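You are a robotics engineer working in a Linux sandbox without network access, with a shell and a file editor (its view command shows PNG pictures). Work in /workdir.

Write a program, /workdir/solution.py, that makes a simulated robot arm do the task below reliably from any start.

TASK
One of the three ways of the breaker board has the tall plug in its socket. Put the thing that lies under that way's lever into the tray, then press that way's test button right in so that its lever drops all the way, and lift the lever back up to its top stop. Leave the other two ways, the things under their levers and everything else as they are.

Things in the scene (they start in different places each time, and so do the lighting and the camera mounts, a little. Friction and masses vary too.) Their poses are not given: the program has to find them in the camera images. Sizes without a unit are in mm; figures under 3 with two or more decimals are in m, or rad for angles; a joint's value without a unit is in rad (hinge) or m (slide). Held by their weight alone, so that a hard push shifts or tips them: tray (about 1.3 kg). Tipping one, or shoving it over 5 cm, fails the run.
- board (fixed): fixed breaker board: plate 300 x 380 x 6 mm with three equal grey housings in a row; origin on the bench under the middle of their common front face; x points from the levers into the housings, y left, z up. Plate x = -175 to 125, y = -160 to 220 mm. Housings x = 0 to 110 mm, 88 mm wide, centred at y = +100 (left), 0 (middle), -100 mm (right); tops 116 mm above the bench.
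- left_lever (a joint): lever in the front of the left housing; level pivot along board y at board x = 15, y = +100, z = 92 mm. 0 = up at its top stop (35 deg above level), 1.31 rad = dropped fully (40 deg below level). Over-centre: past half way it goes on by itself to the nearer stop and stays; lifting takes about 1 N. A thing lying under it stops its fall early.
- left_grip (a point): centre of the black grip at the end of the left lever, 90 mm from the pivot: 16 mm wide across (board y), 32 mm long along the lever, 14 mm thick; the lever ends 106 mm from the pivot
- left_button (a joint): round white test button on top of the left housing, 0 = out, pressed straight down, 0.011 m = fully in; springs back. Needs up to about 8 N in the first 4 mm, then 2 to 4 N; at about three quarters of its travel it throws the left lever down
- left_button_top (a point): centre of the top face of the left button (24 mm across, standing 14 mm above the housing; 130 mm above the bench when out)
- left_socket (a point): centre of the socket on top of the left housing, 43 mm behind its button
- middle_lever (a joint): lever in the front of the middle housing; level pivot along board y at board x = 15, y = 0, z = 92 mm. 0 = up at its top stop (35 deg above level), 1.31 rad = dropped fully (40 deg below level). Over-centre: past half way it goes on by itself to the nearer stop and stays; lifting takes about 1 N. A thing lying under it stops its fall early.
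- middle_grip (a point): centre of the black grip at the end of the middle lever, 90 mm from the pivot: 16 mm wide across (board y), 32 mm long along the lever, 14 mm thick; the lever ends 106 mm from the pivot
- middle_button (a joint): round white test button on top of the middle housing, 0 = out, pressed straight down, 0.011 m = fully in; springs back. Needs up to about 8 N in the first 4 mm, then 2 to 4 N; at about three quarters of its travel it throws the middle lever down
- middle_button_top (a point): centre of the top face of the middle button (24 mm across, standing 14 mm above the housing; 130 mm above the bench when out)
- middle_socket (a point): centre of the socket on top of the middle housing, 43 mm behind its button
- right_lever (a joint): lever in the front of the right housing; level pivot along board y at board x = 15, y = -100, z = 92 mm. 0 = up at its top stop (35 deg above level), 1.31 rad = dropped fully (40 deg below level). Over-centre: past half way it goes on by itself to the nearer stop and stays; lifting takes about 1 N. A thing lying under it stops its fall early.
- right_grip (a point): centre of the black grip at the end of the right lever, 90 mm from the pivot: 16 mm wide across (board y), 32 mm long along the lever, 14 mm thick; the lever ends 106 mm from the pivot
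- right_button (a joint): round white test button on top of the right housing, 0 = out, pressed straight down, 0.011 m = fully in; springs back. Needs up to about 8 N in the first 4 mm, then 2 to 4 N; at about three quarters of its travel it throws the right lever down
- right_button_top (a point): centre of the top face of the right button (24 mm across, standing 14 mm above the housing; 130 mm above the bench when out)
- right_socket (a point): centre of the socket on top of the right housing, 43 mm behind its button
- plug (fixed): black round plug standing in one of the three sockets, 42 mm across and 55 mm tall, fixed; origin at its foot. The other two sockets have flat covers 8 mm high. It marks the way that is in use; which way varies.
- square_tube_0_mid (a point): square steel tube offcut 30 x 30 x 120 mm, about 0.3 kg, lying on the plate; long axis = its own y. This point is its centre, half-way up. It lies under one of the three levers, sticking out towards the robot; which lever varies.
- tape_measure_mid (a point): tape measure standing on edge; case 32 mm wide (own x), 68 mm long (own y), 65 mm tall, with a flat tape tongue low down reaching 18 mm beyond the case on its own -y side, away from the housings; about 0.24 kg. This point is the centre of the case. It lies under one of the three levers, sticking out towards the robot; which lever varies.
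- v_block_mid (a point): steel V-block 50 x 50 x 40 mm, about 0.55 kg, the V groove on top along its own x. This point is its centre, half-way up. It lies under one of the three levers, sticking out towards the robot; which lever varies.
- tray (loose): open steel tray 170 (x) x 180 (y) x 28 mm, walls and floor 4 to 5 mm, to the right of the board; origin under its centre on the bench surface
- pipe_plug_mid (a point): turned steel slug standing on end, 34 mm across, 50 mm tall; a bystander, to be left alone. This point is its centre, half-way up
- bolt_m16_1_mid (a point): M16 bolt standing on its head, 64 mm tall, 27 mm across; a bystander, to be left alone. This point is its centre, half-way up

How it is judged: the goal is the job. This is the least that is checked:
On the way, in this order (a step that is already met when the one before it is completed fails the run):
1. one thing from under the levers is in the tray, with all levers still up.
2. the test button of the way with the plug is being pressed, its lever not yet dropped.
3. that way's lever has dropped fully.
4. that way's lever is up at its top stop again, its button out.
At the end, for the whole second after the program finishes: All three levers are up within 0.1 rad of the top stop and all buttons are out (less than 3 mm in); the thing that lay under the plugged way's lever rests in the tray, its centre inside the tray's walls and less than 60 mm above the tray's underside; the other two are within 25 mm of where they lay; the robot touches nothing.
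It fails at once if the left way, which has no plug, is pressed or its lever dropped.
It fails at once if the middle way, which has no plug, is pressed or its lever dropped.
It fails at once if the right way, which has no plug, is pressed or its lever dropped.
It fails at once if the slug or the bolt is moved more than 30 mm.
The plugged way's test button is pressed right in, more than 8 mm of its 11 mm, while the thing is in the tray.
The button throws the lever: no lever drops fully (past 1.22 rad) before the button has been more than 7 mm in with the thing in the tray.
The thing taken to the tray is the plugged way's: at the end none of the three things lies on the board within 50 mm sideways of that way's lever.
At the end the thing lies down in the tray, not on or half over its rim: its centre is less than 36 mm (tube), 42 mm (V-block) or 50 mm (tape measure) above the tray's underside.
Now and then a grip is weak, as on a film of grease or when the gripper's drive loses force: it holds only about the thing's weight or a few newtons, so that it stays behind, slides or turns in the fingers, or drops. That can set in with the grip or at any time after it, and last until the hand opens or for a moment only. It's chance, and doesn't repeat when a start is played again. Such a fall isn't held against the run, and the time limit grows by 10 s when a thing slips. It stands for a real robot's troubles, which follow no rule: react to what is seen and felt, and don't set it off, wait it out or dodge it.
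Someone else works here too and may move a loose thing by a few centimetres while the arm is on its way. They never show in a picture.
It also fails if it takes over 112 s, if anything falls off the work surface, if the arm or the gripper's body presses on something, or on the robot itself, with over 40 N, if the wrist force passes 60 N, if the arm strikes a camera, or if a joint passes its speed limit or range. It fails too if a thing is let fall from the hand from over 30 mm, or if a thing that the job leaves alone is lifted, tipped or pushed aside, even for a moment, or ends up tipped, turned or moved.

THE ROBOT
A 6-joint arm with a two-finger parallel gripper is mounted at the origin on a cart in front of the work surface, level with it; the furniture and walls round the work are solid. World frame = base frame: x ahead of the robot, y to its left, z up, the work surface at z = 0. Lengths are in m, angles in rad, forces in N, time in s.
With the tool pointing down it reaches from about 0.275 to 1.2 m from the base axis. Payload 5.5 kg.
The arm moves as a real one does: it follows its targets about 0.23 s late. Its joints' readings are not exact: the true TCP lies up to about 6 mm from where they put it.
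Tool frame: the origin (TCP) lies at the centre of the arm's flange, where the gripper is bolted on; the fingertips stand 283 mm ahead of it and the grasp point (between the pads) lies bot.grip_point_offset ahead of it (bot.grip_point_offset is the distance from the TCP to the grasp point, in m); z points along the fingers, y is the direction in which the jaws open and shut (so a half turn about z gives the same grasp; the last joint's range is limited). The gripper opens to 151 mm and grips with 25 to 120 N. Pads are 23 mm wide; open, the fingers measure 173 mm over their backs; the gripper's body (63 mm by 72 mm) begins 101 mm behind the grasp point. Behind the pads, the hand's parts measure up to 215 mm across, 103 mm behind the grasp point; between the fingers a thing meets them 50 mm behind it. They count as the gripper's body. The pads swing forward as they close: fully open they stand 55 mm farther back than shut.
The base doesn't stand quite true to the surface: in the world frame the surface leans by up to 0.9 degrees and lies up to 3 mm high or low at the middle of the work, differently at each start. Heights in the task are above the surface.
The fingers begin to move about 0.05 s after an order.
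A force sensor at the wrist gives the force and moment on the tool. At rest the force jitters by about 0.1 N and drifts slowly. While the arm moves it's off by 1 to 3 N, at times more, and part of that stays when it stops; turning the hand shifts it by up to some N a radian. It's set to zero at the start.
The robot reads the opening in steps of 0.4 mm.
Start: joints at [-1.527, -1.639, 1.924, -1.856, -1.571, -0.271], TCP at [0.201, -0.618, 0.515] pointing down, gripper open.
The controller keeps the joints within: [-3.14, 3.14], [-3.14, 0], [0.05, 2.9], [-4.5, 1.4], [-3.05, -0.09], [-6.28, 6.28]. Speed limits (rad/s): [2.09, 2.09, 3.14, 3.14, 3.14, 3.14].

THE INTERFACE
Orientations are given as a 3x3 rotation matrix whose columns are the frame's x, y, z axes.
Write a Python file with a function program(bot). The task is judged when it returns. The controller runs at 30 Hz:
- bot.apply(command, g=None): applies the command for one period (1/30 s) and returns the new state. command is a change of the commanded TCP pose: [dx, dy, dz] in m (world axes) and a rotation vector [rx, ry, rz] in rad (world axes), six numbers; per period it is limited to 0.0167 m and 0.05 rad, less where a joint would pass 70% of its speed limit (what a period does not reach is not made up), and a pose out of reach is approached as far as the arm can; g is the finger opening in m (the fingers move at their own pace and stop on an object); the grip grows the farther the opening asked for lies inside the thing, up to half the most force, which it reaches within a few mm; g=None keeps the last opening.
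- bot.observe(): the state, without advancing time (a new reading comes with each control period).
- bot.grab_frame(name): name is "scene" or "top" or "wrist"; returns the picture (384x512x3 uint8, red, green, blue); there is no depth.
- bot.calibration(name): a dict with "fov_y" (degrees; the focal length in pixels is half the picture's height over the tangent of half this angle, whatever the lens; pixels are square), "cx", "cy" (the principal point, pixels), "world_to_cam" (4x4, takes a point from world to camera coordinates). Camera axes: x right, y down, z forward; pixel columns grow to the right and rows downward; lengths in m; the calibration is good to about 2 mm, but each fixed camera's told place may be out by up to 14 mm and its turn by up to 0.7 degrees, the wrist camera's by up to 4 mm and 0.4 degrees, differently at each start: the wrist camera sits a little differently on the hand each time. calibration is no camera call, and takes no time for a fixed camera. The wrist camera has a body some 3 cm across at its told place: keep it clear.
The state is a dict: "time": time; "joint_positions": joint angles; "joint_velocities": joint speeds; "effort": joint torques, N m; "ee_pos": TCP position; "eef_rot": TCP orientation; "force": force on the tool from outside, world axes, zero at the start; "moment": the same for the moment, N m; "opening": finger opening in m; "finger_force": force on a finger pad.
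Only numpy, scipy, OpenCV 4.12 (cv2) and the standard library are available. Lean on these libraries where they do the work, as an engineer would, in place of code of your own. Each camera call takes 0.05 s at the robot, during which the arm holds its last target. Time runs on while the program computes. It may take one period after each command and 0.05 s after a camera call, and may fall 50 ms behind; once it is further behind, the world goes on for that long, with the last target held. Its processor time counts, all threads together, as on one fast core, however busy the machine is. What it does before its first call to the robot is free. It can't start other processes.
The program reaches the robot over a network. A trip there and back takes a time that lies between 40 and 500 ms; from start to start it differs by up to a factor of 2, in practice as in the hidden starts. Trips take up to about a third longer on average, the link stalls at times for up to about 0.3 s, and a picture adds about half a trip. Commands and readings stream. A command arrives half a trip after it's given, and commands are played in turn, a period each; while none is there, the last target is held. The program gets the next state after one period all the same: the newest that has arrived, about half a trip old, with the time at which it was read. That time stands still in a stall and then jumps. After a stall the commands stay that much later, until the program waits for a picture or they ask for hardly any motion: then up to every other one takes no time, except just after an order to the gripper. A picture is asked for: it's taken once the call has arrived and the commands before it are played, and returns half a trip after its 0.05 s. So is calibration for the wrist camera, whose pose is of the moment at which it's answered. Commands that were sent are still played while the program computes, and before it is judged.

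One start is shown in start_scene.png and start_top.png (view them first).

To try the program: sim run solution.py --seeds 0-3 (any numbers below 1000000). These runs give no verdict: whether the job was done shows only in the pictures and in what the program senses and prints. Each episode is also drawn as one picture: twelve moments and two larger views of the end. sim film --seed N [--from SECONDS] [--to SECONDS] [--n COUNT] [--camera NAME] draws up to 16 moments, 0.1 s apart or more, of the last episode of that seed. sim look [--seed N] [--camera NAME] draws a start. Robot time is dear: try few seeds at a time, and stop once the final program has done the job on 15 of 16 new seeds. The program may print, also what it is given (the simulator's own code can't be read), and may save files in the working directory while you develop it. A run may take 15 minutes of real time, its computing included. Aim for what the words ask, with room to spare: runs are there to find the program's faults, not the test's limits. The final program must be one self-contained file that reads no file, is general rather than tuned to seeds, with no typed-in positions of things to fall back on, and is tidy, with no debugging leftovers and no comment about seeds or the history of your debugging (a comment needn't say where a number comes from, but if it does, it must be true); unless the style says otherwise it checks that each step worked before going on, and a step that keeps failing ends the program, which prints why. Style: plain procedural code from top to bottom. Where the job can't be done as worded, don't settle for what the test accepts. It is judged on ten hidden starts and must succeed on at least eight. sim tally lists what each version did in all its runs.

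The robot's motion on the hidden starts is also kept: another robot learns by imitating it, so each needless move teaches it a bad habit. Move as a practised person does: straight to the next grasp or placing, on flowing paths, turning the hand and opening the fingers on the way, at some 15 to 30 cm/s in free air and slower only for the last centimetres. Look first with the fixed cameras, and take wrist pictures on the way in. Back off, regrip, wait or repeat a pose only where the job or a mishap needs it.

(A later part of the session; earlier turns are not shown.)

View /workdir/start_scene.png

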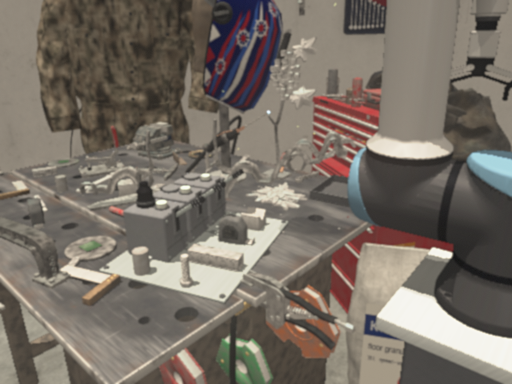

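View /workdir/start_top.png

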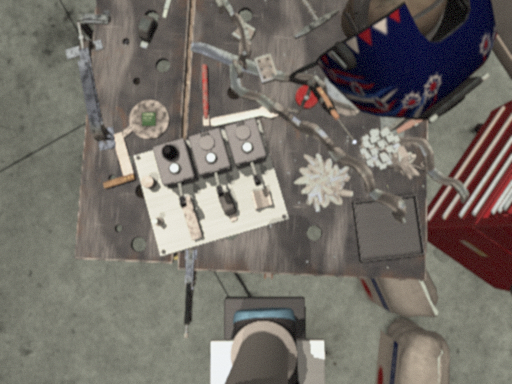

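```bash
cd /workdir; cat > solution.py <<'E'
"""Clear the plugged way of the breaker board, trip it with its test button and reset its lever.

Things are found by matching edge models of their known shapes to the pictures: roughly with the
top camera, then closely with the wrist camera. The hand leans back towards the robot so that its
body stays clear of the raised levers. Arm positions are those of the grasp point; units are SI.
"""
import cv2
import numpy as np
from scipy.optimize import least_squares, linear_sum_assignment
from scipy.spatial.transform import Rotation

cv2.setNumThreads(1)

# The board, in its own frame, and the tray.
WAYS = {"left": 0.1, "middle": 0.0, "right": -0.1}
PLATE_Z, BUTTON_X, BUTTON_Z, SOCKET_X = 0.006, 0.037, 0.130, 0.080
PIVOT_X, PIVOT_Z, GRIP_RADIUS, GRIP_WIDTH = 0.015, 0.092, 0.090, 0.016
UP, DOWN = np.radians(35), np.radians(-40)
LEVER_TIP_X, LEVER_TIP_Z = -0.076, 0.147
TRAY_INSIDE, TRAY_FLOOR, TRAY_RIM = np.array([0.081, 0.086]), 0.0045, 0.028

# The hand and its motion.
DT = 1 / 30
FAST, NEAR, SLOW = 0.27, 0.15, 0.06
TILT, PRESS_TILT = np.radians(18), np.radians(7)
TIP_REACH = 0.283                # flange to shut fingertips
WRIST_REACH = 0.382              # wrist axes to grasp point
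MIN_WRIST_RADIUS = 0.27          # keeps the wrist clear of the base
LOOK_OPENING = 0.085
TRIES = 4

# Edge matching scores run from -1 to 1.
HIDDEN_SCORE, FOUND_SCORE = 0.25, 0.3


# ---------------------------------------------------------------- geometry

def frame(x=0.0, y=0.0, z=0.0, yaw=0.0):
    c, s = np.cos(yaw), np.sin(yaw)
    return np.array([[c, -s, 0, x], [s, c, 0, y], [0, 0, 1, z], [0, 0, 0, 1.0]])


def at(T, points):
    return np.asarray(points) @ T[:3, :3].T + T[:3, 3]


def within(T, points):
    return (np.asarray(points) - T[:3, 3]) @ T[:3, :3]


def yaw_of(T):
    return np.arctan2(T[1, 0], T[0, 0])


def hand(T, tilt):
    """Hand orientation with the jaws along T's y and the fingers down, leaning towards T's x."""
    c, s = np.cos(tilt), np.sin(tilt)
    return T[:3, :3] @ np.array([[c, 0, s], [0, -1, 0], [s, 0, -c]])


def lever_frame(way_y, angle):
    """Frame at a lever's grip, in the board's frame; its x points at the pivot."""
    T = frame(PIVOT_X, way_y, PIVOT_Z)
    T[:3, :3] = Rotation.from_euler("y", angle).as_matrix()
    return T @ frame(x=-GRIP_RADIUS)


def tip_reach(opening):
    """Flange to fingertips: the fingers swing back on 80 mm links as they open."""
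    return TIP_REACH - 0.08 + np.sqrt(0.08 ** 2 - opening ** 2 / 4)


def box_corners(size):
    return np.array([(x, y, z) for x in (-1, 1) for y in (-1, 1) for z in (-1, 1)]) * size / 2


# ---------------------------------------------------------------- edge models
# A model has a row for each sample of an edge: point, direction and the normals of its two faces.

def edge(a, b, spacing=0.006, normals=(0, 0, 1, 0, 0, -1)):
    a, b = np.array(a, float), np.array(b, float)
    length = np.linalg.norm(b - a)
    count = max(1, round(length / spacing))
    points = a + np.outer((np.arange(count) + 0.5) / count, b - a)
    return np.hstack([points, np.tile(np.r_[(b - a) / length, normals], (count, 1))])


def outline(corners, spacing):
    return np.vstack([edge(a, b, spacing) for a, b in zip(corners, np.roll(corners, -1, 0))])


def prism(profile_mm, depth_mm, axis, end_spacing=0.005):
    """An anticlockwise (across, up) profile drawn out along x (axis 0) or y (axis 1)."""
    points = np.zeros((len(profile_mm), 3))
    points[:, [1 - axis, 2]] = np.array(profile_mm) / 1000
    sides = np.roll(points, -1, 0) - points
    normals = np.zeros_like(points)
    normals[:, 1 - axis], normals[:, 2] = sides[:, 2], -sides[:, 1 - axis]
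    normals /= np.linalg.norm(normals, axis=1, keepdims=True)
    along = np.eye(3)[axis]
    half = along * depth_mm / 2000
    rows = []
    for i, p in enumerate(points):
        rows.append(edge(p - half, p + half, 0.005, np.r_[normals[i - 1], normals[i]]))
        for s in (-1, 1):
            rows.append(edge(p + s * half, p + sides[i] + s * half, end_spacing, np.r_[normals[i], s * along]))
    return np.vstack(rows)


def placed(model, T):
    rows = (model.reshape(-1, 4, 3) @ T[:3, :3].T).reshape(-1, 12)
    rows[:, :3] += T[:3, 3]
    return rows


def board_model(lever_ys):
    """Plate, housing tops and buttons, with the levers at these y raised."""
    rows = [edge((-0.175, -0.16, PLATE_Z), (-0.175, 0.22, PLATE_Z), 0.01)]
    rows += [edge((-0.175, y, PLATE_Z), (-0.01, y, PLATE_Z), 0.008) for y in (-0.16, 0.22)]
    ring = [(0.012 * np.cos(a), 0.012 * np.sin(a), 0) for a in np.arange(14) * np.pi / 7]
    for y in WAYS.values():
        rows.append(placed(outline(ring, 1), frame(BUTTON_X, y, BUTTON_Z)))
        for s in (-1, 1):
            rows.append(edge((0.004, y + s * 0.043, 0.115), (0.106, y + s * 0.043, 0.115)))
            rows.append(edge((0.001, y + s * 0.016, 0.115), (0.001, y + s * 0.040, 0.115), 0.003))
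    return np.vstack(rows + [placed(LEVER, lever_frame(y, UP)) for y in lever_ys])


def tray_model():
    square = np.array([(-1, -1), (1, -1), (1, 1), (-1, 1)])
    rings = ((TRAY_INSIDE + 0.004, TRAY_RIM), (TRAY_INSIDE, TRAY_RIM), (TRAY_INSIDE, TRAY_FLOOR))
    return np.vstack([outline(np.c_[square * half, np.full(4, z)], 0.012) for half, z in rings])


def pads_model(opening):
    """Inner outline of the two pads, about the point midway between the fingertips."""
    rows = []
    for s in (-1, 1):
        y = s * opening / 2
        rows += [edge((0.0095, y, 0), (-0.0095, y, 0), 0.0015),
                 edge((0.0115, y + s * 0.001, 0), (0.0115, y + s * 0.007, 0), 0.001),
                 edge((-0.0115, y, -0.004), (-0.0115, y, -0.024), 0.002)]
    return np.vstack(rows)


def rests(model, size, turns):
    """The ways a thing can lie, as it starts first; each is gripped across its y."""
    found = []
    for turn in turns:
        T = np.eye(4)
        T[:3, :3] = Rotation.from_euler("xyz", turn, degrees=True).as_matrix()
        found.append({"model": placed(model, T), "size": abs(T[:3, :3] @ size)})
    return found


def rounded_profile(width, height, cut):
    x, z = width / 2, height / 2
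    return [(cut - x, -z), (x - cut, -z), (x, cut - z), (x, z - cut),
            (x - cut, z), (cut - x, z), (-x, z - cut), (-x, cut - z)]


LEVER = np.vstack([prism([(-7.5, -6.5), (7.5, -6.5), (7.5, 6.5), (-7.5, 6.5)], 31, 0, 0.004),
                   placed(prism([(-4, -3), (4, -3), (4, 3), (-4, 3)], 44, 0, 1), frame(x=0.04))])
BOARD = board_model(WAYS.values())
TRAY = tray_model()
THINGS = {
    "tube": rests(prism([(-15, -15), (15, -15), (15, 15), (-15, 15)], 120, 0, 0.003),
                  (0.120, 0.030, 0.030), [(0, 0, 0)]),
    "V-block": rests(prism([(-25, -20), (25, -20), (25, 20), (18, 20), (0, 2), (-18, 20), (-25, 20)], 50, 0),
                     (0.050, 0.050, 0.040), [(0, 0, 0), (180, 0, 0), (90, 0, 90), (0, 90, 0)]),
    "tape measure": rests(prism([(-33.5, -32.5), (33.5, -32.5), (33.5, 4), (29.5, 18), (19.5, 28), (6, 32),
                                 (-6, 32), (-19.5, 28), (-29.5, 18), (-33.5, 4)], 31, 1),
                          (0.068, 0.032, 0.065), [(0, 0, 0), (90, 0, 0), (0, 90, 0)]),
}


# ---------------------------------------------------------------- matching models to pictures

def make_view(image, calibration, world_to_cam):
    """A picture with its projection and its edge field.

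    The field holds each edge's direction as a doubled angle, as strong for a faint edge as for a
    hard shadow, and in its third channel the score that a hidden pixel gets.
    """
    f = image.shape[0] / 2 / np.tan(np.radians(calibration["fov_y"]) / 2)
    K = np.array([[f, 0, calibration["cx"]], [0, f, calibration["cy"]], [0, 0, 1]])
    smooth = cv2.GaussianBlur(image.astype(np.float32), (0, 0), 0.6)
    gx, gy = cv2.Sobel(smooth, -1, 1, 0, scale=1 / 8), cv2.Sobel(smooth, -1, 0, 1, scale=1 / 8)
    xx, yy, xy, grey = (cv2.transform(a, np.full((1, 3), 1 / 3)) for a in (gx * gx, gy * gy, gx * gy, smooth))
    strongest = cv2.dilate(xx + yy, np.ones((3, 3))) + (0.012 * (grey + 25)) ** 2
    return {"P": K @ world_to_cam[:3], "eye": np.linalg.inv(world_to_cam)[:3, 3], "grey": grey,
            "field": cv2.merge([(xx - yy) / strongest, 2 * xy / strongest, np.zeros_like(grey)])}


def project(view, points):
    h = points @ view["P"][:, :3].T + view["P"][:, 3]
    return h[..., :2] / h[..., 2:]


def sample(image, pixels):
    return cv2.remap(image, pixels.astype(np.float32), None, cv2.INTER_LINEAR, borderValue=(0, 0, HIDDEN_SCORE))


def hide(view, points, value=HIDDEN_SCORE):
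    """Blank the part of the view that a convex body with these corners covers."""
    hull = cv2.convexHull(project(view, points).round().astype(np.int32))
    cv2.fillConvexPoly(view["field"], hull, (0, 0, value))
    cv2.polylines(view["field"], [hull], True, (0, 0, value), 3)


def hide_levers(view, board):
    for y in WAYS.values():
        grip = board @ lever_frame(y, UP)
        hide(view, at(grip, box_corners(np.array([0.033, 0.017, 0.015]))))
        hide(view, at(grip @ frame(x=0.045), box_corners(np.array([0.06, 0.008, 0.008]))))


def hide_hand(view, flange, opening):
    tip, gap = tip_reach(opening), opening / 2
    pad = [(0.0115, gap, tip), (0.0115, gap + 0.011, tip), (0.0115, gap, tip - 0.04), (0.0115, gap + 0.022, tip - 0.04)]
    link = [(0.018, gap + 0.005, tip - 0.04), (0.018, gap + 0.034, tip - 0.04), (0.02, 0.01, 0.16), (0.03, 0.045, 0.15)]
    body = [(0.03, 0, 0.17), (0.03, 0.045, 0.17), (0.03, 0, 0.11), (0.03, 0.045, 0.11)]
    for part in (pad, link, body):
        for side in (-1, 1):
            hide(view, at(flange, np.vstack([np.multiply(part, (s, side, 1)) for s in (-1, 1)])))


def visible(view, model, T):
    """World points, and unit normals in the picture, of the model's edges that face the camera."""
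    rows = placed(model, T)
    points, ray = rows[:, :3], view["eye"] - rows[:, :3]
    front1, front2 = (rows[:, 6:9] * ray).sum(1) > 0, (rows[:, 9:] * ray).sum(1) > 0
    rounded = (rows[:, 6:9] * rows[:, 9:]).sum(1) > 0.8
    along = project(view, points + 0.001 * rows[:, 3:6]) - project(view, points)
    length = np.linalg.norm(along, axis=1)
    keep = np.where(rounded, front1 ^ front2, front1 | front2) & (length > 0.25 * length.max())
    return points[keep], along[keep, ::-1] * (1, -1) / length[keep, None]


def match(field, pixels, normals):
    """How well the edges at these pixels (trials x samples) agree with the samples' normals."""
    found = sample(field, pixels)
    nx, ny = normals.T.astype(np.float32)
    return found[..., 0] * (nx * nx - ny * ny) + found[..., 1] * (2 * nx * ny) + found[..., 2]


def scan(views, model, T, reach, step, turns):
    """Mean score over the views for each turn about T's z and each shift on a grid in T's xy plane."""
    line = np.arange(-round(reach / step), round(reach / step) + 1) * step
    shifts = np.stack(np.meshgrid(line, line), -1).reshape(-1, 2)
    scores = np.zeros((len(turns), len(shifts)))
    for view in views:
        P = view["P"]
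        moved = (shifts @ (P[:, :3] @ T[:3, :2]).T).astype(np.float32)
        for row, turn in zip(scores, turns):
            points, normals = visible(view, model, T @ frame(yaw=turn))
            h = (points @ P[:, :3].T + P[:, 3]).astype(np.float32)
            u, v, w = (h[:, i] + moved[:, i, None] for i in range(3))
            row += match(view["field"], cv2.merge([u / w, v / w]), normals).mean(1) / len(views)
    return shifts, scores


def search(views, model, T, reach, turn, step=0.003, turn_step=0.06, peaks=4):
    """Best (score, pose) within reach and turn of pose T: a coarse grid, then fine ones at its peaks."""
    blurred = []
    for view in views:
        cell = np.linalg.norm(project(view, at(T, (step, 0, 0))) - project(view, T[:3, 3]))
        blurred.append({**view, "field": cv2.GaussianBlur(view["field"], (0, 0), max(0.5, 0.55 * cell))})
    turns = np.arange(-round(turn / turn_step), round(turn / turn_step) + 1) * turn_step
    shifts, scores = scan(blurred, model, T, reach, step, turns)
    fine_turns = np.linspace(-1, 1, 7) * turn_step
    results = []
    for _ in range(peaks):
        i, j = np.unravel_index(scores.argmax(), scores.shape)
        scores[np.outer(abs(turns - turns[i]) < 2.5 * turn_step, abs(shifts - shifts[j]).max(1) < 1.5 * step)] = -1
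        guess = T @ frame(*shifts[j], 0, turns[i])
        fine_shifts, fine = scan(views, model, guess, step, step / 4, fine_turns)
        i, j = np.unravel_index(fine.argmax(), fine.shape)
        results.append((fine[i, j], guess @ frame(*fine_shifts[j], 0, fine_turns[i])))
    return max(results, key=lambda result: result[0])


def refine(view, model, T, slack):
    """Fit all six freedoms to the nearest edges; slack says how far each may be from pose T."""
    def moved(x):
        change = frame(*x[:3])
        change[:3, :3] = Rotation.from_rotvec(x[3:]).as_matrix()
        return T @ change

    def errors(x, points, targets, normals):
        miss = ((project(view, at(moved(x), points)) - targets) * normals).sum(1)
        return np.r_[miss / np.sqrt(1 + 2 * abs(miss)), x / slack]

    x = np.zeros(6)
    for span in (4, 3, 2):
        points, normals = visible(view, model, moved(x))
        offsets = np.linspace(-span, span, 8 * span + 1)[:, None]
        pixels = project(view, points) + offsets[..., None] * normals
        fit = match(view["field"], pixels, normals) * (1 - 0.3 * (offsets / span) ** 2)
        good = np.flatnonzero(fit.max(0) > 0.4)
        pairs = within(moved(x), points[good]), pixels[fit.argmax(0)[good], good], normals[good]
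        x = least_squares(errors, x, x_scale=slack, method="lm", max_nfev=40, args=pairs).x
    return moved(x)


def score_at(view, model, T):
    points, normals = visible(view, model, T)
    return match(view["field"], project(view, points)[None], normals).mean()


# ---------------------------------------------------------------- finding things

def find_board(view):
    """Look for three white buttons in a row with three black grips before them, then fit the edges."""
    log = np.log(view["grey"] + 20)
    blobs = cv2.GaussianBlur(log, (0, 0), 2.5) - cv2.GaussianBlur(log, (0, 0), 5.5)
    rows, columns = np.nonzero(blobs == cv2.dilate(blobs, np.ones((7, 7))))
    pixels = np.c_[columns, rows][np.argsort(-blobs[rows, columns])[:150]]
    rays = np.linalg.solve(view["P"][:, :3], np.c_[pixels, np.ones(len(pixels))].T).T
    buttons = view["eye"] + rays * (BUTTON_Z - view["eye"][2]) / rays[:, 2:]
    marks = [(BUTTON_X, y, BUTTON_Z) for y in WAYS.values()] + [lever_frame(y, UP)[:3, 3] for y in WAYS.values()]
    best, board = -np.inf, None
    for yaw in np.radians(np.arange(-60, 61, 1.5)):
        origins = buttons - at(frame(yaw=yaw), marks[1])
        contrast = sample(blobs, project(view, origins[:, None] + at(frame(yaw=yaw), marks))) * (1, 1, 1, -1, -1, -1)
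        scores = 3 * contrast.min(1) + contrast.mean(1)
        if scores.max() > best:
            best, board = scores.max(), frame(*origins[scores.argmax()], yaw)
    board = refine(view, BOARD, board, (0.01, 0.01, 0.002, 0.004, 0.004, 0.03))
    if score_at(view, BOARD, board) < FOUND_SCORE:
        raise RuntimeError("the top camera does not show the board")
    return board


def find_plug(view, board):
    """Name of the way whose socket is much darker than the other two."""
    patch = box_corners(np.array([0.012, 0.012, 0.02]))
    sockets = np.array([at(board @ frame(SOCKET_X, y, 0.145), patch) for y in WAYS.values()])
    shades = sample(view["grey"], project(view, sockets)).mean(1)
    if shades.min() > 0.8 * np.median(shades):
        raise RuntimeError("no socket clearly holds the plug")
    return list(WAYS)[shades.argmin()]


def match_things(view, board, reach):
    """Search under every lever for every thing; gives scores and poses, both indexed [way][thing]."""
    hide_levers(view, board)
    fits = [[search([view], rest["model"], board @ frame(LEVER_TIP_X - 0.02, y, PLATE_Z + rest["size"][2] / 2),
                    reach, 0.24, 0.004) for rest, *_ in THINGS.values()] for y in WAYS.values()]
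    return np.array([[fit[0] for fit in row] for row in fits]), [[fit[1] for fit in row] for row in fits]


def lever_angle(view, board, way_y):
    """Angle of a lever above level, and how far it shows to the left of where the board's pose puts it."""
    trials = [(angle, shift) for angle in np.linspace(DOWN, UP, 16) for shift in np.linspace(-0.002, 0.002, 9)]
    scores = [score_at(view, LEVER, board @ lever_frame(way_y + shift, angle)) for angle, shift in trials]
    return trials[np.argmax(scores)]


def overhang(job, T, size):
    """How far a thing at pose T reaches beyond the inside of the tray's walls."""
    return (abs(within(job["tray"], at(T, box_corners(size)))[:, :2]) - TRAY_INSIDE).max()


def resting(job, T, size):
    """Pose T with its height set by what lies under it: tray floor, tray rim, plate or bench."""
    x, y, z = within(job["board"], T[:3, 3])
    height = PLATE_Z if x > -0.175 and y > -0.16 else 0.0
    in_tray = within(job["tray"], T[:3, 3])
    if (abs(in_tray[:2]) < TRAY_INSIDE + 0.015).all():
        z, height = in_tray[2], TRAY_FLOOR if overhang(job, T, size) < 0.005 else 0.02
    return T @ frame(z=height + size[2] / 2 - z)


# ---------------------------------------------------------------- moving

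def flange_pose(state):
    T = frame(*state["ee_pos"])
    T[:3, :3] = state["eef_rot"]
    return T


def measured(arm):
    return at(flange_pose(arm["state"]), (0, 0, arm["bot"].grip_point_offset))


def step(arm, pos, rot, opening=None):
    """Command a pose for one period."""
    shift = pos - arm["pos"] - arm["bot"].grip_point_offset * (rot - arm["rot"])[:, 2]
    turn = Rotation.from_matrix(rot @ arm["rot"].T).as_rotvec()
    arm["state"] = arm["bot"].apply(np.r_[shift, turn], opening)
    arm["pos"], arm["rot"] = pos, rot


def wait(arm, until, timeout, opening=None):
    """Hold the pose until a condition on the state is met; tells whether it was."""
    for _ in range(round(timeout / DT)):
        step(arm, arm["pos"], arm["rot"], opening)
        if until(arm["state"]):
            return True
    return False


def settle(arm, tolerance):
    wait(arm, lambda state: np.linalg.norm(measured(arm) - arm["pos"]) < tolerance, 1.2)


def glide(arm, legs, opening=None, stop=None, blend=0.45):
    """Flow through legs of (position, orientation, speed) with rounded corners.

    The fingers go to the opening, a number or a function of the position, on the way. Returns False
    if the stop condition on the state cut the move short.
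    """
    start = arm["rot"]
    knots, times = [np.r_[arm["pos"], 0, 0, 0]], [0.0]
    for pos, rot, speed in legs:
        knots.append(np.r_[pos, Rotation.from_matrix(rot @ start.T).as_rotvec()])
        change = knots[-1] - knots[-2]
        times.append(times[-1] + max(np.linalg.norm(change[:3]) / speed, np.linalg.norm(change[3:]) / 0.7, 1e-3))
    window = np.hanning(round(blend / DT) + 2)[1:-1]
    ticks = np.arange(2 - len(window), times[-1] / DT + len(window)) * DT
    path = [np.convolve(np.interp(ticks, times, k), window / window.sum(), "valid") for k in np.transpose(knots)]
    for p in np.transpose(path):
        step(arm, p[:3], Rotation.from_rotvec(p[3:]).as_matrix() @ start, opening(p[:3]) if callable(opening) else opening)
        if stop and stop(arm["state"]):
            return False
    return True


def pushed(arm, limit):
    """Stop condition: the force on the hand has changed by more than the limit from now."""
    before = arm["state"]["force"]
    return lambda state: np.linalg.norm(state["force"] - before) > limit


def clear_of_base(pos, rot):
    """The position, moved outwards if it would bring the wrist too near the base."""
    wrist = (pos - WRIST_REACH * rot[:, 2])[:2]
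    return pos + np.r_[wrist * max(0, MIN_WRIST_RADIUS / np.linalg.norm(wrist) - 1), 0]


def look(arm, calibrate=False):
    """Take a wrist picture as the arm comes to rest.

    With calibrate, the camera's place on the hand is first corrected from where the pads show.
    """
    settle(arm, 0.006)
    asked = arm["state"]["time"]
    image = arm["bot"].grab_frame("wrist")
    arm["state"] = arm["bot"].observe()
    if arm["state"]["time"] < asked + 0.1:
        wait(arm, lambda state: state["time"] > asked + 0.1, 0.5)
    flange, opening = flange_pose(arm["state"]), arm["state"]["opening"]
    if calibrate:
        view, pads = make_view(image, arm["lens"], arm["flange_to_cam"]), pads_model(opening)
        tips = frame(z=tip_reach(opening))
        seen = search([view], pads, tips, 0.006, 0, 0.002, 0.001, 1)[1]
        seen = refine(view, pads, seen, (0.004, 0.004, 0.002, 1e-4, 1e-4, 1e-4))
        if score_at(view, pads, seen) > 0.5:
            arm["flange_to_cam"] = arm["flange_to_cam"] @ frame(*(seen - tips)[:3, 3])
    view = make_view(image, arm["lens"], arm["flange_to_cam"] @ np.linalg.inv(flange))
    hide_hand(view, flange, opening)
    return view


# ---------------------------------------------------------------- the steps of the job

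def survey(bot):
    """Find the board, the plugged way and the tray with the top camera."""
    lens, image = bot.calibration("top"), bot.grab_frame("top")
    view = make_view(image, lens, lens["world_to_cam"])
    board = find_board(view)
    way = find_plug(view, board)
    beside = at(board, (0, -0.16, 0))
    score, tray = search([view], TRAY, frame(beside[0] - 0.1, beside[1] - 0.29), 0.19, 0.78, 0.006, peaks=6)
    if score < 0.2:
        raise RuntimeError("the top camera does not show the tray")
    return {"board": board, "way": way, "way_y": WAYS[way], "tray": tray,
            "top_scores": match_things(view, board, 0.024)[0],
            "top_image": image, "board_to_top": lens["world_to_cam"] @ board}


def inspect_board(arm, job):
    """Fly in to the plugged way; from there, fix the board's pose and tell the three things apart."""
    rough = job["board"]
    rot = hand(rough, TILT)
    goal = clear_of_base(at(rough, (-0.16, job["way_y"], 0.135)), rot)
    via = clear_of_base(0.3 * arm["pos"] + 0.7 * goal + (0, 0, 0.03), rot)
    via_rot = Rotation.from_matrix([arm["rot"], rot]).mean([0.15, 0.85]).as_matrix()
    glide(arm, [(via, via_rot, FAST), (goal, rot, FAST)], LOOK_OPENING, blend=0.6)

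    view = look(arm, calibrate=True)
    board = search([view], BOARD, rough, 0.04, 0.04, 0.004, 0.02)[1]
    board = refine(view, BOARD, board, (0.01, 0.01, 0.004, 0.008, 0.008, 0.03))
    if score_at(view, BOARD, board) < FOUND_SCORE:
        raise RuntimeError("the wrist camera does not show the board")
    tray_x, tray_y, _ = within(rough, job["tray"][:3, 3])
    job.update(board=board, tray=board @ frame(tray_x, tray_y, 0, yaw_of(job["tray"]) - yaw_of(rough)))

    scores, poses = match_things(view, board, 0.044)
    job["others"] = []
    for i, j in zip(*linear_sum_assignment(scores + job["top_scores"], maximize=True)):
        name = list(THINGS)[j]
        if list(WAYS)[i] == job["way"]:
            job.update(name=name, rest=THINGS[name][0], thing=poses[i][j], origin=poses[i][j])
        else:
            job["others"].append((poses[i][j], THINGS[name][0]["size"]))


def plan_grasp(job):
    """Grasp point, hand orientation and tilt for the thing as it lies."""
    board, size = job["board"], job["rest"]["size"]
    period = np.pi / 2 if abs(size[0] - size[1]) < 0.004 else np.pi
    T = job["thing"] @ frame(yaw=-period * round((yaw_of(job["thing"]) - yaw_of(board)) / period))
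    pos = at(T, (0, 0, max(0.025 - size[2] / 2, 0.003)))
    x, y, z = within(board, pos)
    tilt = min(TILT, np.arcsin(max(0, np.linalg.norm(pos[:2]) - MIN_WRIST_RADIUS - 0.02) / WRIST_REACH))
    while (abs(y) < 0.17 and tilt < 2 * TILT
           and (LEVER_TIP_X - x) * np.cos(tilt) + (LEVER_TIP_Z - z) * np.sin(tilt) < 0.046):
        tilt += 0.01
    return pos, hand(T, tilt), tilt


def pick(arm, job):
    """Reach down and grip the thing; tells whether it is held firmly."""
    pos, rot, _ = plan_grasp(job)
    width = job["rest"]["size"][1]
    legs = [(pos - 0.06 * rot[:, 2], rot, NEAR), (pos - 0.02 * rot[:, 2], rot, NEAR), (pos, rot, SLOW)]
    if not glide(arm, legs, width + 0.034, pushed(arm, 12)):
        return False
    settle(arm, 0.007)
    wait(arm, lambda state: state["finger_force"] > 45 or state["opening"] < width - 0.01, 1.5, width - 0.012)
    return arm["state"]["finger_force"] > 45 and abs(arm["state"]["opening"] - width) < 0.008


def place(arm, job):
    """Carry the gripped thing to the tray and set it down; tells whether it stayed in the hand."""
    board, size = job["board"], job["rest"]["size"]
    tilt, gripped = plan_grasp(job)[2], arm["state"]["opening"]
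    x, y, z = within(board, arm["pos"])
    held_at = within(job["thing"], arm["pos"])[2] + size[2] / 2

    def lost(state):
        return state["opening"] < size[1] - 0.009

    # Lift, draw out from under the lever and pass over whatever lies between here and the tray.
    # The spot lies in the tray's near left part, which keeps the hand from what overhangs its far side.
    tops = [PLATE_Z + other[2] for T, other in job["others"] if within(board, T[:3, 3])[1] < y]
    cruise = max(tops + [0.035]) + 0.025 + held_at
    spot = np.array([-min(0.025, 0.066 - size[0] / 2), 0.015, TRAY_FLOOR + held_at + 0.0015])
    out = at(board, (min(x, -0.125, LEVER_TIP_X - 0.008 - size[0] / 2), y, cruise))
    rot = hand(job["tray"], tilt)
    hover = clear_of_base(at(job["tray"], spot + (-0.025, 0, 0.05)), rot)
    legs = [(at(board, (x, y, z + 0.04)), arm["rot"], NEAR)]
    if y > -0.2:
        past = 0.5 * (out + hover)
        past[2] = out[2]
        halfway = Rotation.from_matrix([arm["rot"], rot]).mean().as_matrix()
        legs += [(clear_of_base(out, arm["rot"]), arm["rot"], NEAR), (clear_of_base(past, halfway), halfway, FAST)]
    if not glide(arm, legs + [(hover, rot, FAST)], stop=lost):
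        return False

    # Find the tray again: it may have been moved.
    view = look(arm)
    if lost(arm["state"]):
        return False
    hide(view, arm["pos"] + at(frame(z=size[2] / 2 - held_at, yaw=yaw_of(job["tray"])), box_corners(size + 0.008)))
    score, tray = search([view], TRAY, job["tray"], 0.06, 0.3, 0.004, 0.04)
    if score < 0.2:
        raise RuntimeError("the wrist camera does not show the tray")
    job["tray"] = tray = refine(view, TRAY, tray, (0.005, 0.005, 0.002, 0.004, 0.004, 0.03))

    # Ease the grip for the last part: a thing that hangs low then slides up the pads when it lands.
    rot = hand(tray, tilt)
    legs = [(at(tray, spot + (0, 0, 0.035)), rot, NEAR), (at(tray, spot + (0, 0, 0.015)), rot, 0.1),
            (at(tray, spot), rot, 0.04)]
    landed = pushed(arm, 8)
    glide(arm, legs, lambda pos: gripped + 0.001 if within(tray, pos)[2] < spot[2] + 0.025 else None, landed)
    wait(arm, lambda state: landed(state) or np.linalg.norm(measured(arm) - arm["pos"]) < 0.003, 1.0)
    job["thing"] = tray @ frame(*spot[:2], TRAY_FLOOR + size[2] / 2)
    return wait(arm, lambda state: state["opening"] > size[1] + 0.004, 1.5, size[1] + 0.026)


def lies_in_tray(arm, job):
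    """Rise from the tray and check that the thing lies on its floor."""
    pos = clear_of_base(arm["pos"] - 0.095 * arm["rot"][:, 2] - 0.015 * job["tray"][:3, 0], arm["rot"])
    glide(arm, [(arm["pos"] - 0.04 * arm["rot"][:, 2], arm["rot"], NEAR), (pos, arm["rot"], FAST)])
    score, T = search([look(arm)], job["rest"]["model"], job["thing"], 0.021, 0.3)
    return score > FOUND_SCORE and overhang(job, T, job["rest"]["size"]) < 0.003


def match_rests(views, job, around, reach, step):
    """Search round a point for the thing lying in any way; notes the best fit and returns its score."""
    x, y, _ = within(job["board"], around)
    fits = [search(views, rest["model"], resting(job, job["board"] @ frame(x, y), rest["size"]),
                   reach, np.pi, step, 0.11, 8) for rest in THINGS[job["name"]]]
    best = np.argmax([score for score, _ in fits])
    job["rest"] = THINGS[job["name"]][best]
    job["thing"] = resting(job, fits[best][1], job["rest"]["size"])
    return fits[best][0]


def find_again(arm, job):
    """After a mishap, find the thing near where the hand was and come over it; tells whether it was found."""
    bot, board = arm["bot"], job["board"]
    around, opening = measured(arm), max(LOOK_OPENING, job["rest"]["size"][1] + 0.026)
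    if arm["state"]["finger_force"] > 1:
        wait(arm, lambda state: state["finger_force"] < 0.5, 1.0, opening)
    clear = arm["pos"] - max(0, 0.16 - arm["pos"][2]) * arm["rot"][:, 2]
    glide(arm, [(clear_of_base(clear, arm["rot"]), arm["rot"], NEAR)],
          lambda pos: opening if pos[2] > clear[2] - 0.04 else None)
    wait(arm, lambda state: state["opening"] > opening - 0.002, 1.0, opening)

    # Only edges that are new since the start count in the top view.
    wrist = look(arm)
    lens, top_pose = bot.calibration("top"), job["board_to_top"] @ np.linalg.inv(board)
    top, before = (make_view(image, lens, top_pose) for image in (bot.grab_frame("top"), job["top_image"]))
    hide(before, at(job["origin"], box_corners(THINGS[job["name"]][0]["size"] + 0.006)), 0)
    top["field"] -= before["field"]
    hide_levers(wrist, board)
    match_rests([wrist, top], job, around, 0.13, 0.005)

    pos, rot, _ = plan_grasp(job)
    heading = frame(yaw=yaw_of(rot))[:3, 0]
    glide(arm, [(clear_of_base(pos - 0.06 * heading + (0, 0, 0.11), rot), rot, FAST)])
    wrist = look(arm)
    hide_levers(wrist, board)
    return match_rests([wrist], job, pos, 0.024, 0.003) > FOUND_SCORE


def clear_way(arm, job):
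    """Put the plugged way's thing into the tray, finding it again if it slips."""
    found = True
    for _ in range(TRIES):
        if found and pick(arm, job) and place(arm, job) and lies_in_tray(arm, job):
            return
        print(f"The {job['name']} is not safely in the tray: looking for it.")
        found = find_again(arm, job)
        if found and overhang(job, job["thing"], job["rest"]["size"]) < 0.003:
            return
    raise RuntimeError(f"could not get the {job['name']} into the tray")


def press_button(arm, job):
    """Press the button with shut fingers until it is felt to bottom; tells whether it did."""
    board, y = job["board"], job["way_y"]
    rot, x = hand(board, PRESS_TILT), BUTTON_X - 0.002
    expected = BUTTON_Z + TIP_REACH - arm["bot"].grip_point_offset + 0.001
    legs = [(at(board, (x - 0.01, y, 0.2)), rot, FAST), (at(board, (x, y, 0.175)), rot, NEAR),
            (at(board, (x, y, expected + 0.006)), rot, 0.08)]
    if within(board, arm["pos"])[1] < -0.2:
        between = Rotation.from_matrix([arm["rot"], rot]).mean().as_matrix()
        legs.insert(0, (at(board, (-0.09, -0.2, 0.205)), between, FAST))
    glide(arm, legs, 0.0)

    # Run most of the stroke from where the button is first felt, then creep to its stop.
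    zero, z, touch = arm["state"]["force"][2], expected + 0.006, None
    while z > expected - 0.02:
        push, height = arm["state"]["force"][2] - zero, within(board, measured(arm))[2]
        if touch is None and push > 3 and height < expected + 0.006:
            touch = height
        deep = touch is not None and height < min(touch - 0.0075, expected - 0.005)
        if push > (7.5 if deep else 25):
            return deep
        quick_to = expected - 0.005 if touch is None else touch - 0.0095
        z -= np.clip(z - quick_to, 0.0025 * DT, 0.02 * DT)
        step(arm, at(board, (x, y, z)), rot)
    return False


def look_at_lever(arm, job, legs):
    """Draw back along the legs to where the lever shows; returns its angle and sideways shift."""
    board, y = job["board"], job["way_y"]
    glide(arm, legs + [(at(board, (-0.115, y, 0.19)), hand(board, TILT), FAST)],
          lambda pos: 0.04 if within(board, pos)[2] > 0.165 else None, blend=0.4)
    view = look(arm)
    others = board_model([other for other in WAYS.values() if other != y])
    job["board"] = refine(view, others, board, (0.003, 0.003, 0.002, 0.003, 0.003, 0.005))
    return lever_angle(view, job["board"], y)


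def trip_way(arm, job):
    """Press the test button until the lever is seen to be down; returns the lever's sideways shift."""
    for _ in range(TRIES):
        bottomed = press_button(arm, job)
        board, y = job["board"], job["way_y"]
        step(arm, measured(arm) + (0, 0, 0.002), arm["rot"])
        angle, shift = look_at_lever(arm, job, [(at(board, (BUTTON_X - 0.005, y, 0.18)), arm["rot"], NEAR),
                                                (at(board, (-0.01, y, 0.197)), arm["rot"], FAST)])
        if bottomed and angle < DOWN + 0.3:
            return shift
        print("The button did not bottom, or the lever is not down: pressing again.")
    raise RuntimeError("the test button does not drop the lever")


def reset_lever(arm, job, shift):
    """Pinch the dropped lever's grip lightly and swing it up to its top stop."""
    for _ in range(TRIES):
        board, y = job["board"], job["way_y"] + shift
        rot = hand(board, TILT)
        arc = [at(board, lever_frame(y, angle)[:3, 3]) for angle in np.linspace(DOWN, UP - 0.035, 16)]
        legs = [(arc[0] - 0.03 * rot[:, 2], rot, 0.2), (arc[0], rot, SLOW)]
        if glide(arm, legs, stop=pushed(arm, 12)):
            settle(arm, 0.007)
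            if wait(arm, lambda state: state["finger_force"] > 5, 1.0, GRIP_WIDTH - 0.0012):
                glide(arm, [(pos, rot, 0.1) for pos in arc[1:]], stop=pushed(arm, 30), blend=0.3)
                settle(arm, 0.008)
        wait(arm, lambda state: state["opening"] > GRIP_WIDTH + 0.004, 1.0, 0.04)
        angle, shift = look_at_lever(arm, job, [(arm["pos"] - 0.03 * rot[:, 2], rot, NEAR)])
        if angle > UP - 0.2:
            return
        print("The lever is not up: lifting it again.")
    raise RuntimeError("the lever does not stay up")


def program(bot):
    state, lens = bot.observe(), bot.calibration("wrist")
    arm = {"bot": bot, "state": state, "rot": state["eef_rot"], "lens": lens,
           "flange_to_cam": lens["world_to_cam"] @ flange_pose(state)}
    arm["pos"] = measured(arm)
    try:
        job = survey(bot)
        inspect_board(arm, job)
        clear_way(arm, job)
        shift = trip_way(arm, job)
        reset_lever(arm, job, shift)
        print(f"Done: the {job['name']} is in the tray and the {job['way']} way is tripped and reset.")
    except RuntimeError as error:
        print(f"Stopped: {error}.")
E
python3 - <<'E'
import re
s=open('/workdir/solution.py').read()
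s=re.sub(r"def rounded_profile.*?\n\n\nLEVER","LEVER",s,flags=re.S)
open('/workdir/solution.py','w').write(s)
E
cat > t3.py <<'E'
from solution import *
import solution as S, pickle,glob,time,types
np.set_printoptions(suppress=True,linewidth=170,precision=2)
def draw(im,view,model,T,col,f=3):
    p,_=visible(view,model,T)
    for u in project(view,p): cv2.circle(im,tuple(int(x) for x in (u+.5)*f),1,col,-1)
def fake(d,p=None):
    return types.SimpleNamespace(calibration=lambda n:d['top_c'],grab_frame=lambda n:d['top'] if n=='top' else p['im'],observe=lambda:{**p['s'],'time':p['s']['time']+1},grip_point_offset=.2652,apply=lambda *a:p['s'])
for k in range(16):
    d=pickle.load(open('d/s%03d.pkl'%k,'rb'));t0=time.process_time();j=survey(fake(d));sc=j['top_scores']
    print(k,j['way'],j['board'][:2,3]*1000,j['tray'][:2,3]*1000,linear_sum_assignment(-sc)[1],round(time.process_time()-t0,2))
L=[]
for f in sorted(glob.glob('d/[ef]0*.pkl')):
    d=pickle.load(open(f,'rb'));j=survey(fake(d));f2c=None;B=j['board']
    for p in sorted(d['pics'],key=lambda p:p['name']!='look'):
        n=p['name'];nom=p['c']['world_to_cam']@flange_pose(p['s'])
        arm=dict(bot=fake(d,p),state=p['s'],rot=p['s']['eef_rot'],lens=p['c'],flange_to_cam=nom if f2c is None else f2c);arm['pos']=measured(arm)
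        v=look(arm,n=='look')
        if n=='look':
            f2c=arm['flange_to_cam'];print(f,'cal',(np.linalg.inv(nom)@f2c)[:3,3]*1000)
        if n in('look','pre','g40','dropped','end'):
            B=search([v],BOARD,j['board'],.04,.04,.004,.02)[1];B=refine(v,BOARD,B,(.01,.01,.004,.008,.008,.03));a,sh=lever_angle(v,B,d['w'])
            print('  ',n,round(score_at(v,BOARD,B),2),B[:3,3]*1000,np.degrees(Rotation.from_matrix(B[:3,:3]).as_euler('xyz')),'lever',round(np.degrees(a)),sh*1000,np.array([score_at(v,LEVER,B@lever_frame(d['w'],x)) for x in (UP,DOWN)]))
            if n in('look','pre','g40'):
                sc,po=match_things(v,B,.044);im=cv2.resize(p['im'],None,fx=3,fy=3,interpolation=cv2.INTER_CUBIC);im[cv2.resize(v['field'][...,2],None,fx=3,fy=3)>.1,2]=255
                o=[]
                for i,jj in zip(*linear_sum_assignment(-sc-j['top_scores'])):
                    o+=[list(THINGS)[jj][:4],round(sc[i,jj],2),(within(B,po[i][jj][:3,3])[:2]*1000).round()];draw(im,v,list(THINGS.values())[jj][0]['model'],po[i][jj],(255,0,0))
                print('        ',*o)
                if n=='look':L.append(im[:900,250:1300]);tx,ty,_=within(j['board'],j['tray'][:3,3]);T0=B@frame(tx,ty,0,yaw_of(j['tray'])-yaw_of(j['board']))
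        if n.startswith('tray'):
            s,T=search([v],TRAY,T0,.06,.3,.004,.04);T=refine(v,TRAY,T,(.005,.005,.002,.004,.004,.03));print('  ',n,round(s,2),T[:3,3]*1000,within(T0,T[:3,3])*1000)
cv2.imwrite('z0.png',np.vstack([np.hstack(L[i*2:i*2+2]) for i in range(2)])[...,::-1])
E
python3 t3.py
```

View /workdir/z0.png

```text
0 middle [606.03 112.02] [ 463.1  -321.25] [2 0 1] 0.42
1 left [581.27 182.63] [ 434.69 -278.6 ] [2 1 0] 0.4
2 middle [586.48 117.6 ] [ 459.64 -294.79] [2 1 0] 0.4
3 right [563.99  97.81] [ 446.22 -311.36] [0 1 2] 0.39
Traceback (most recent call last):
  File "/workdir/t3.py", line 10, in <module>
    d=pickle.load(open('d/s%03d.pkl'%k,'rb'));t0=time.process_time();j=survey(fake(d));sc=j['top_scores']
                                                                       ~~~~~~^^^^^^^^^
  File "/workdir/solution.py", line 466, in survey
    board = find_board(view)
  File "/workdir/solution.py", line 325, in find_board
    raise RuntimeError("the top camera does not show the board")
RuntimeError: the top camera does not show the board
```

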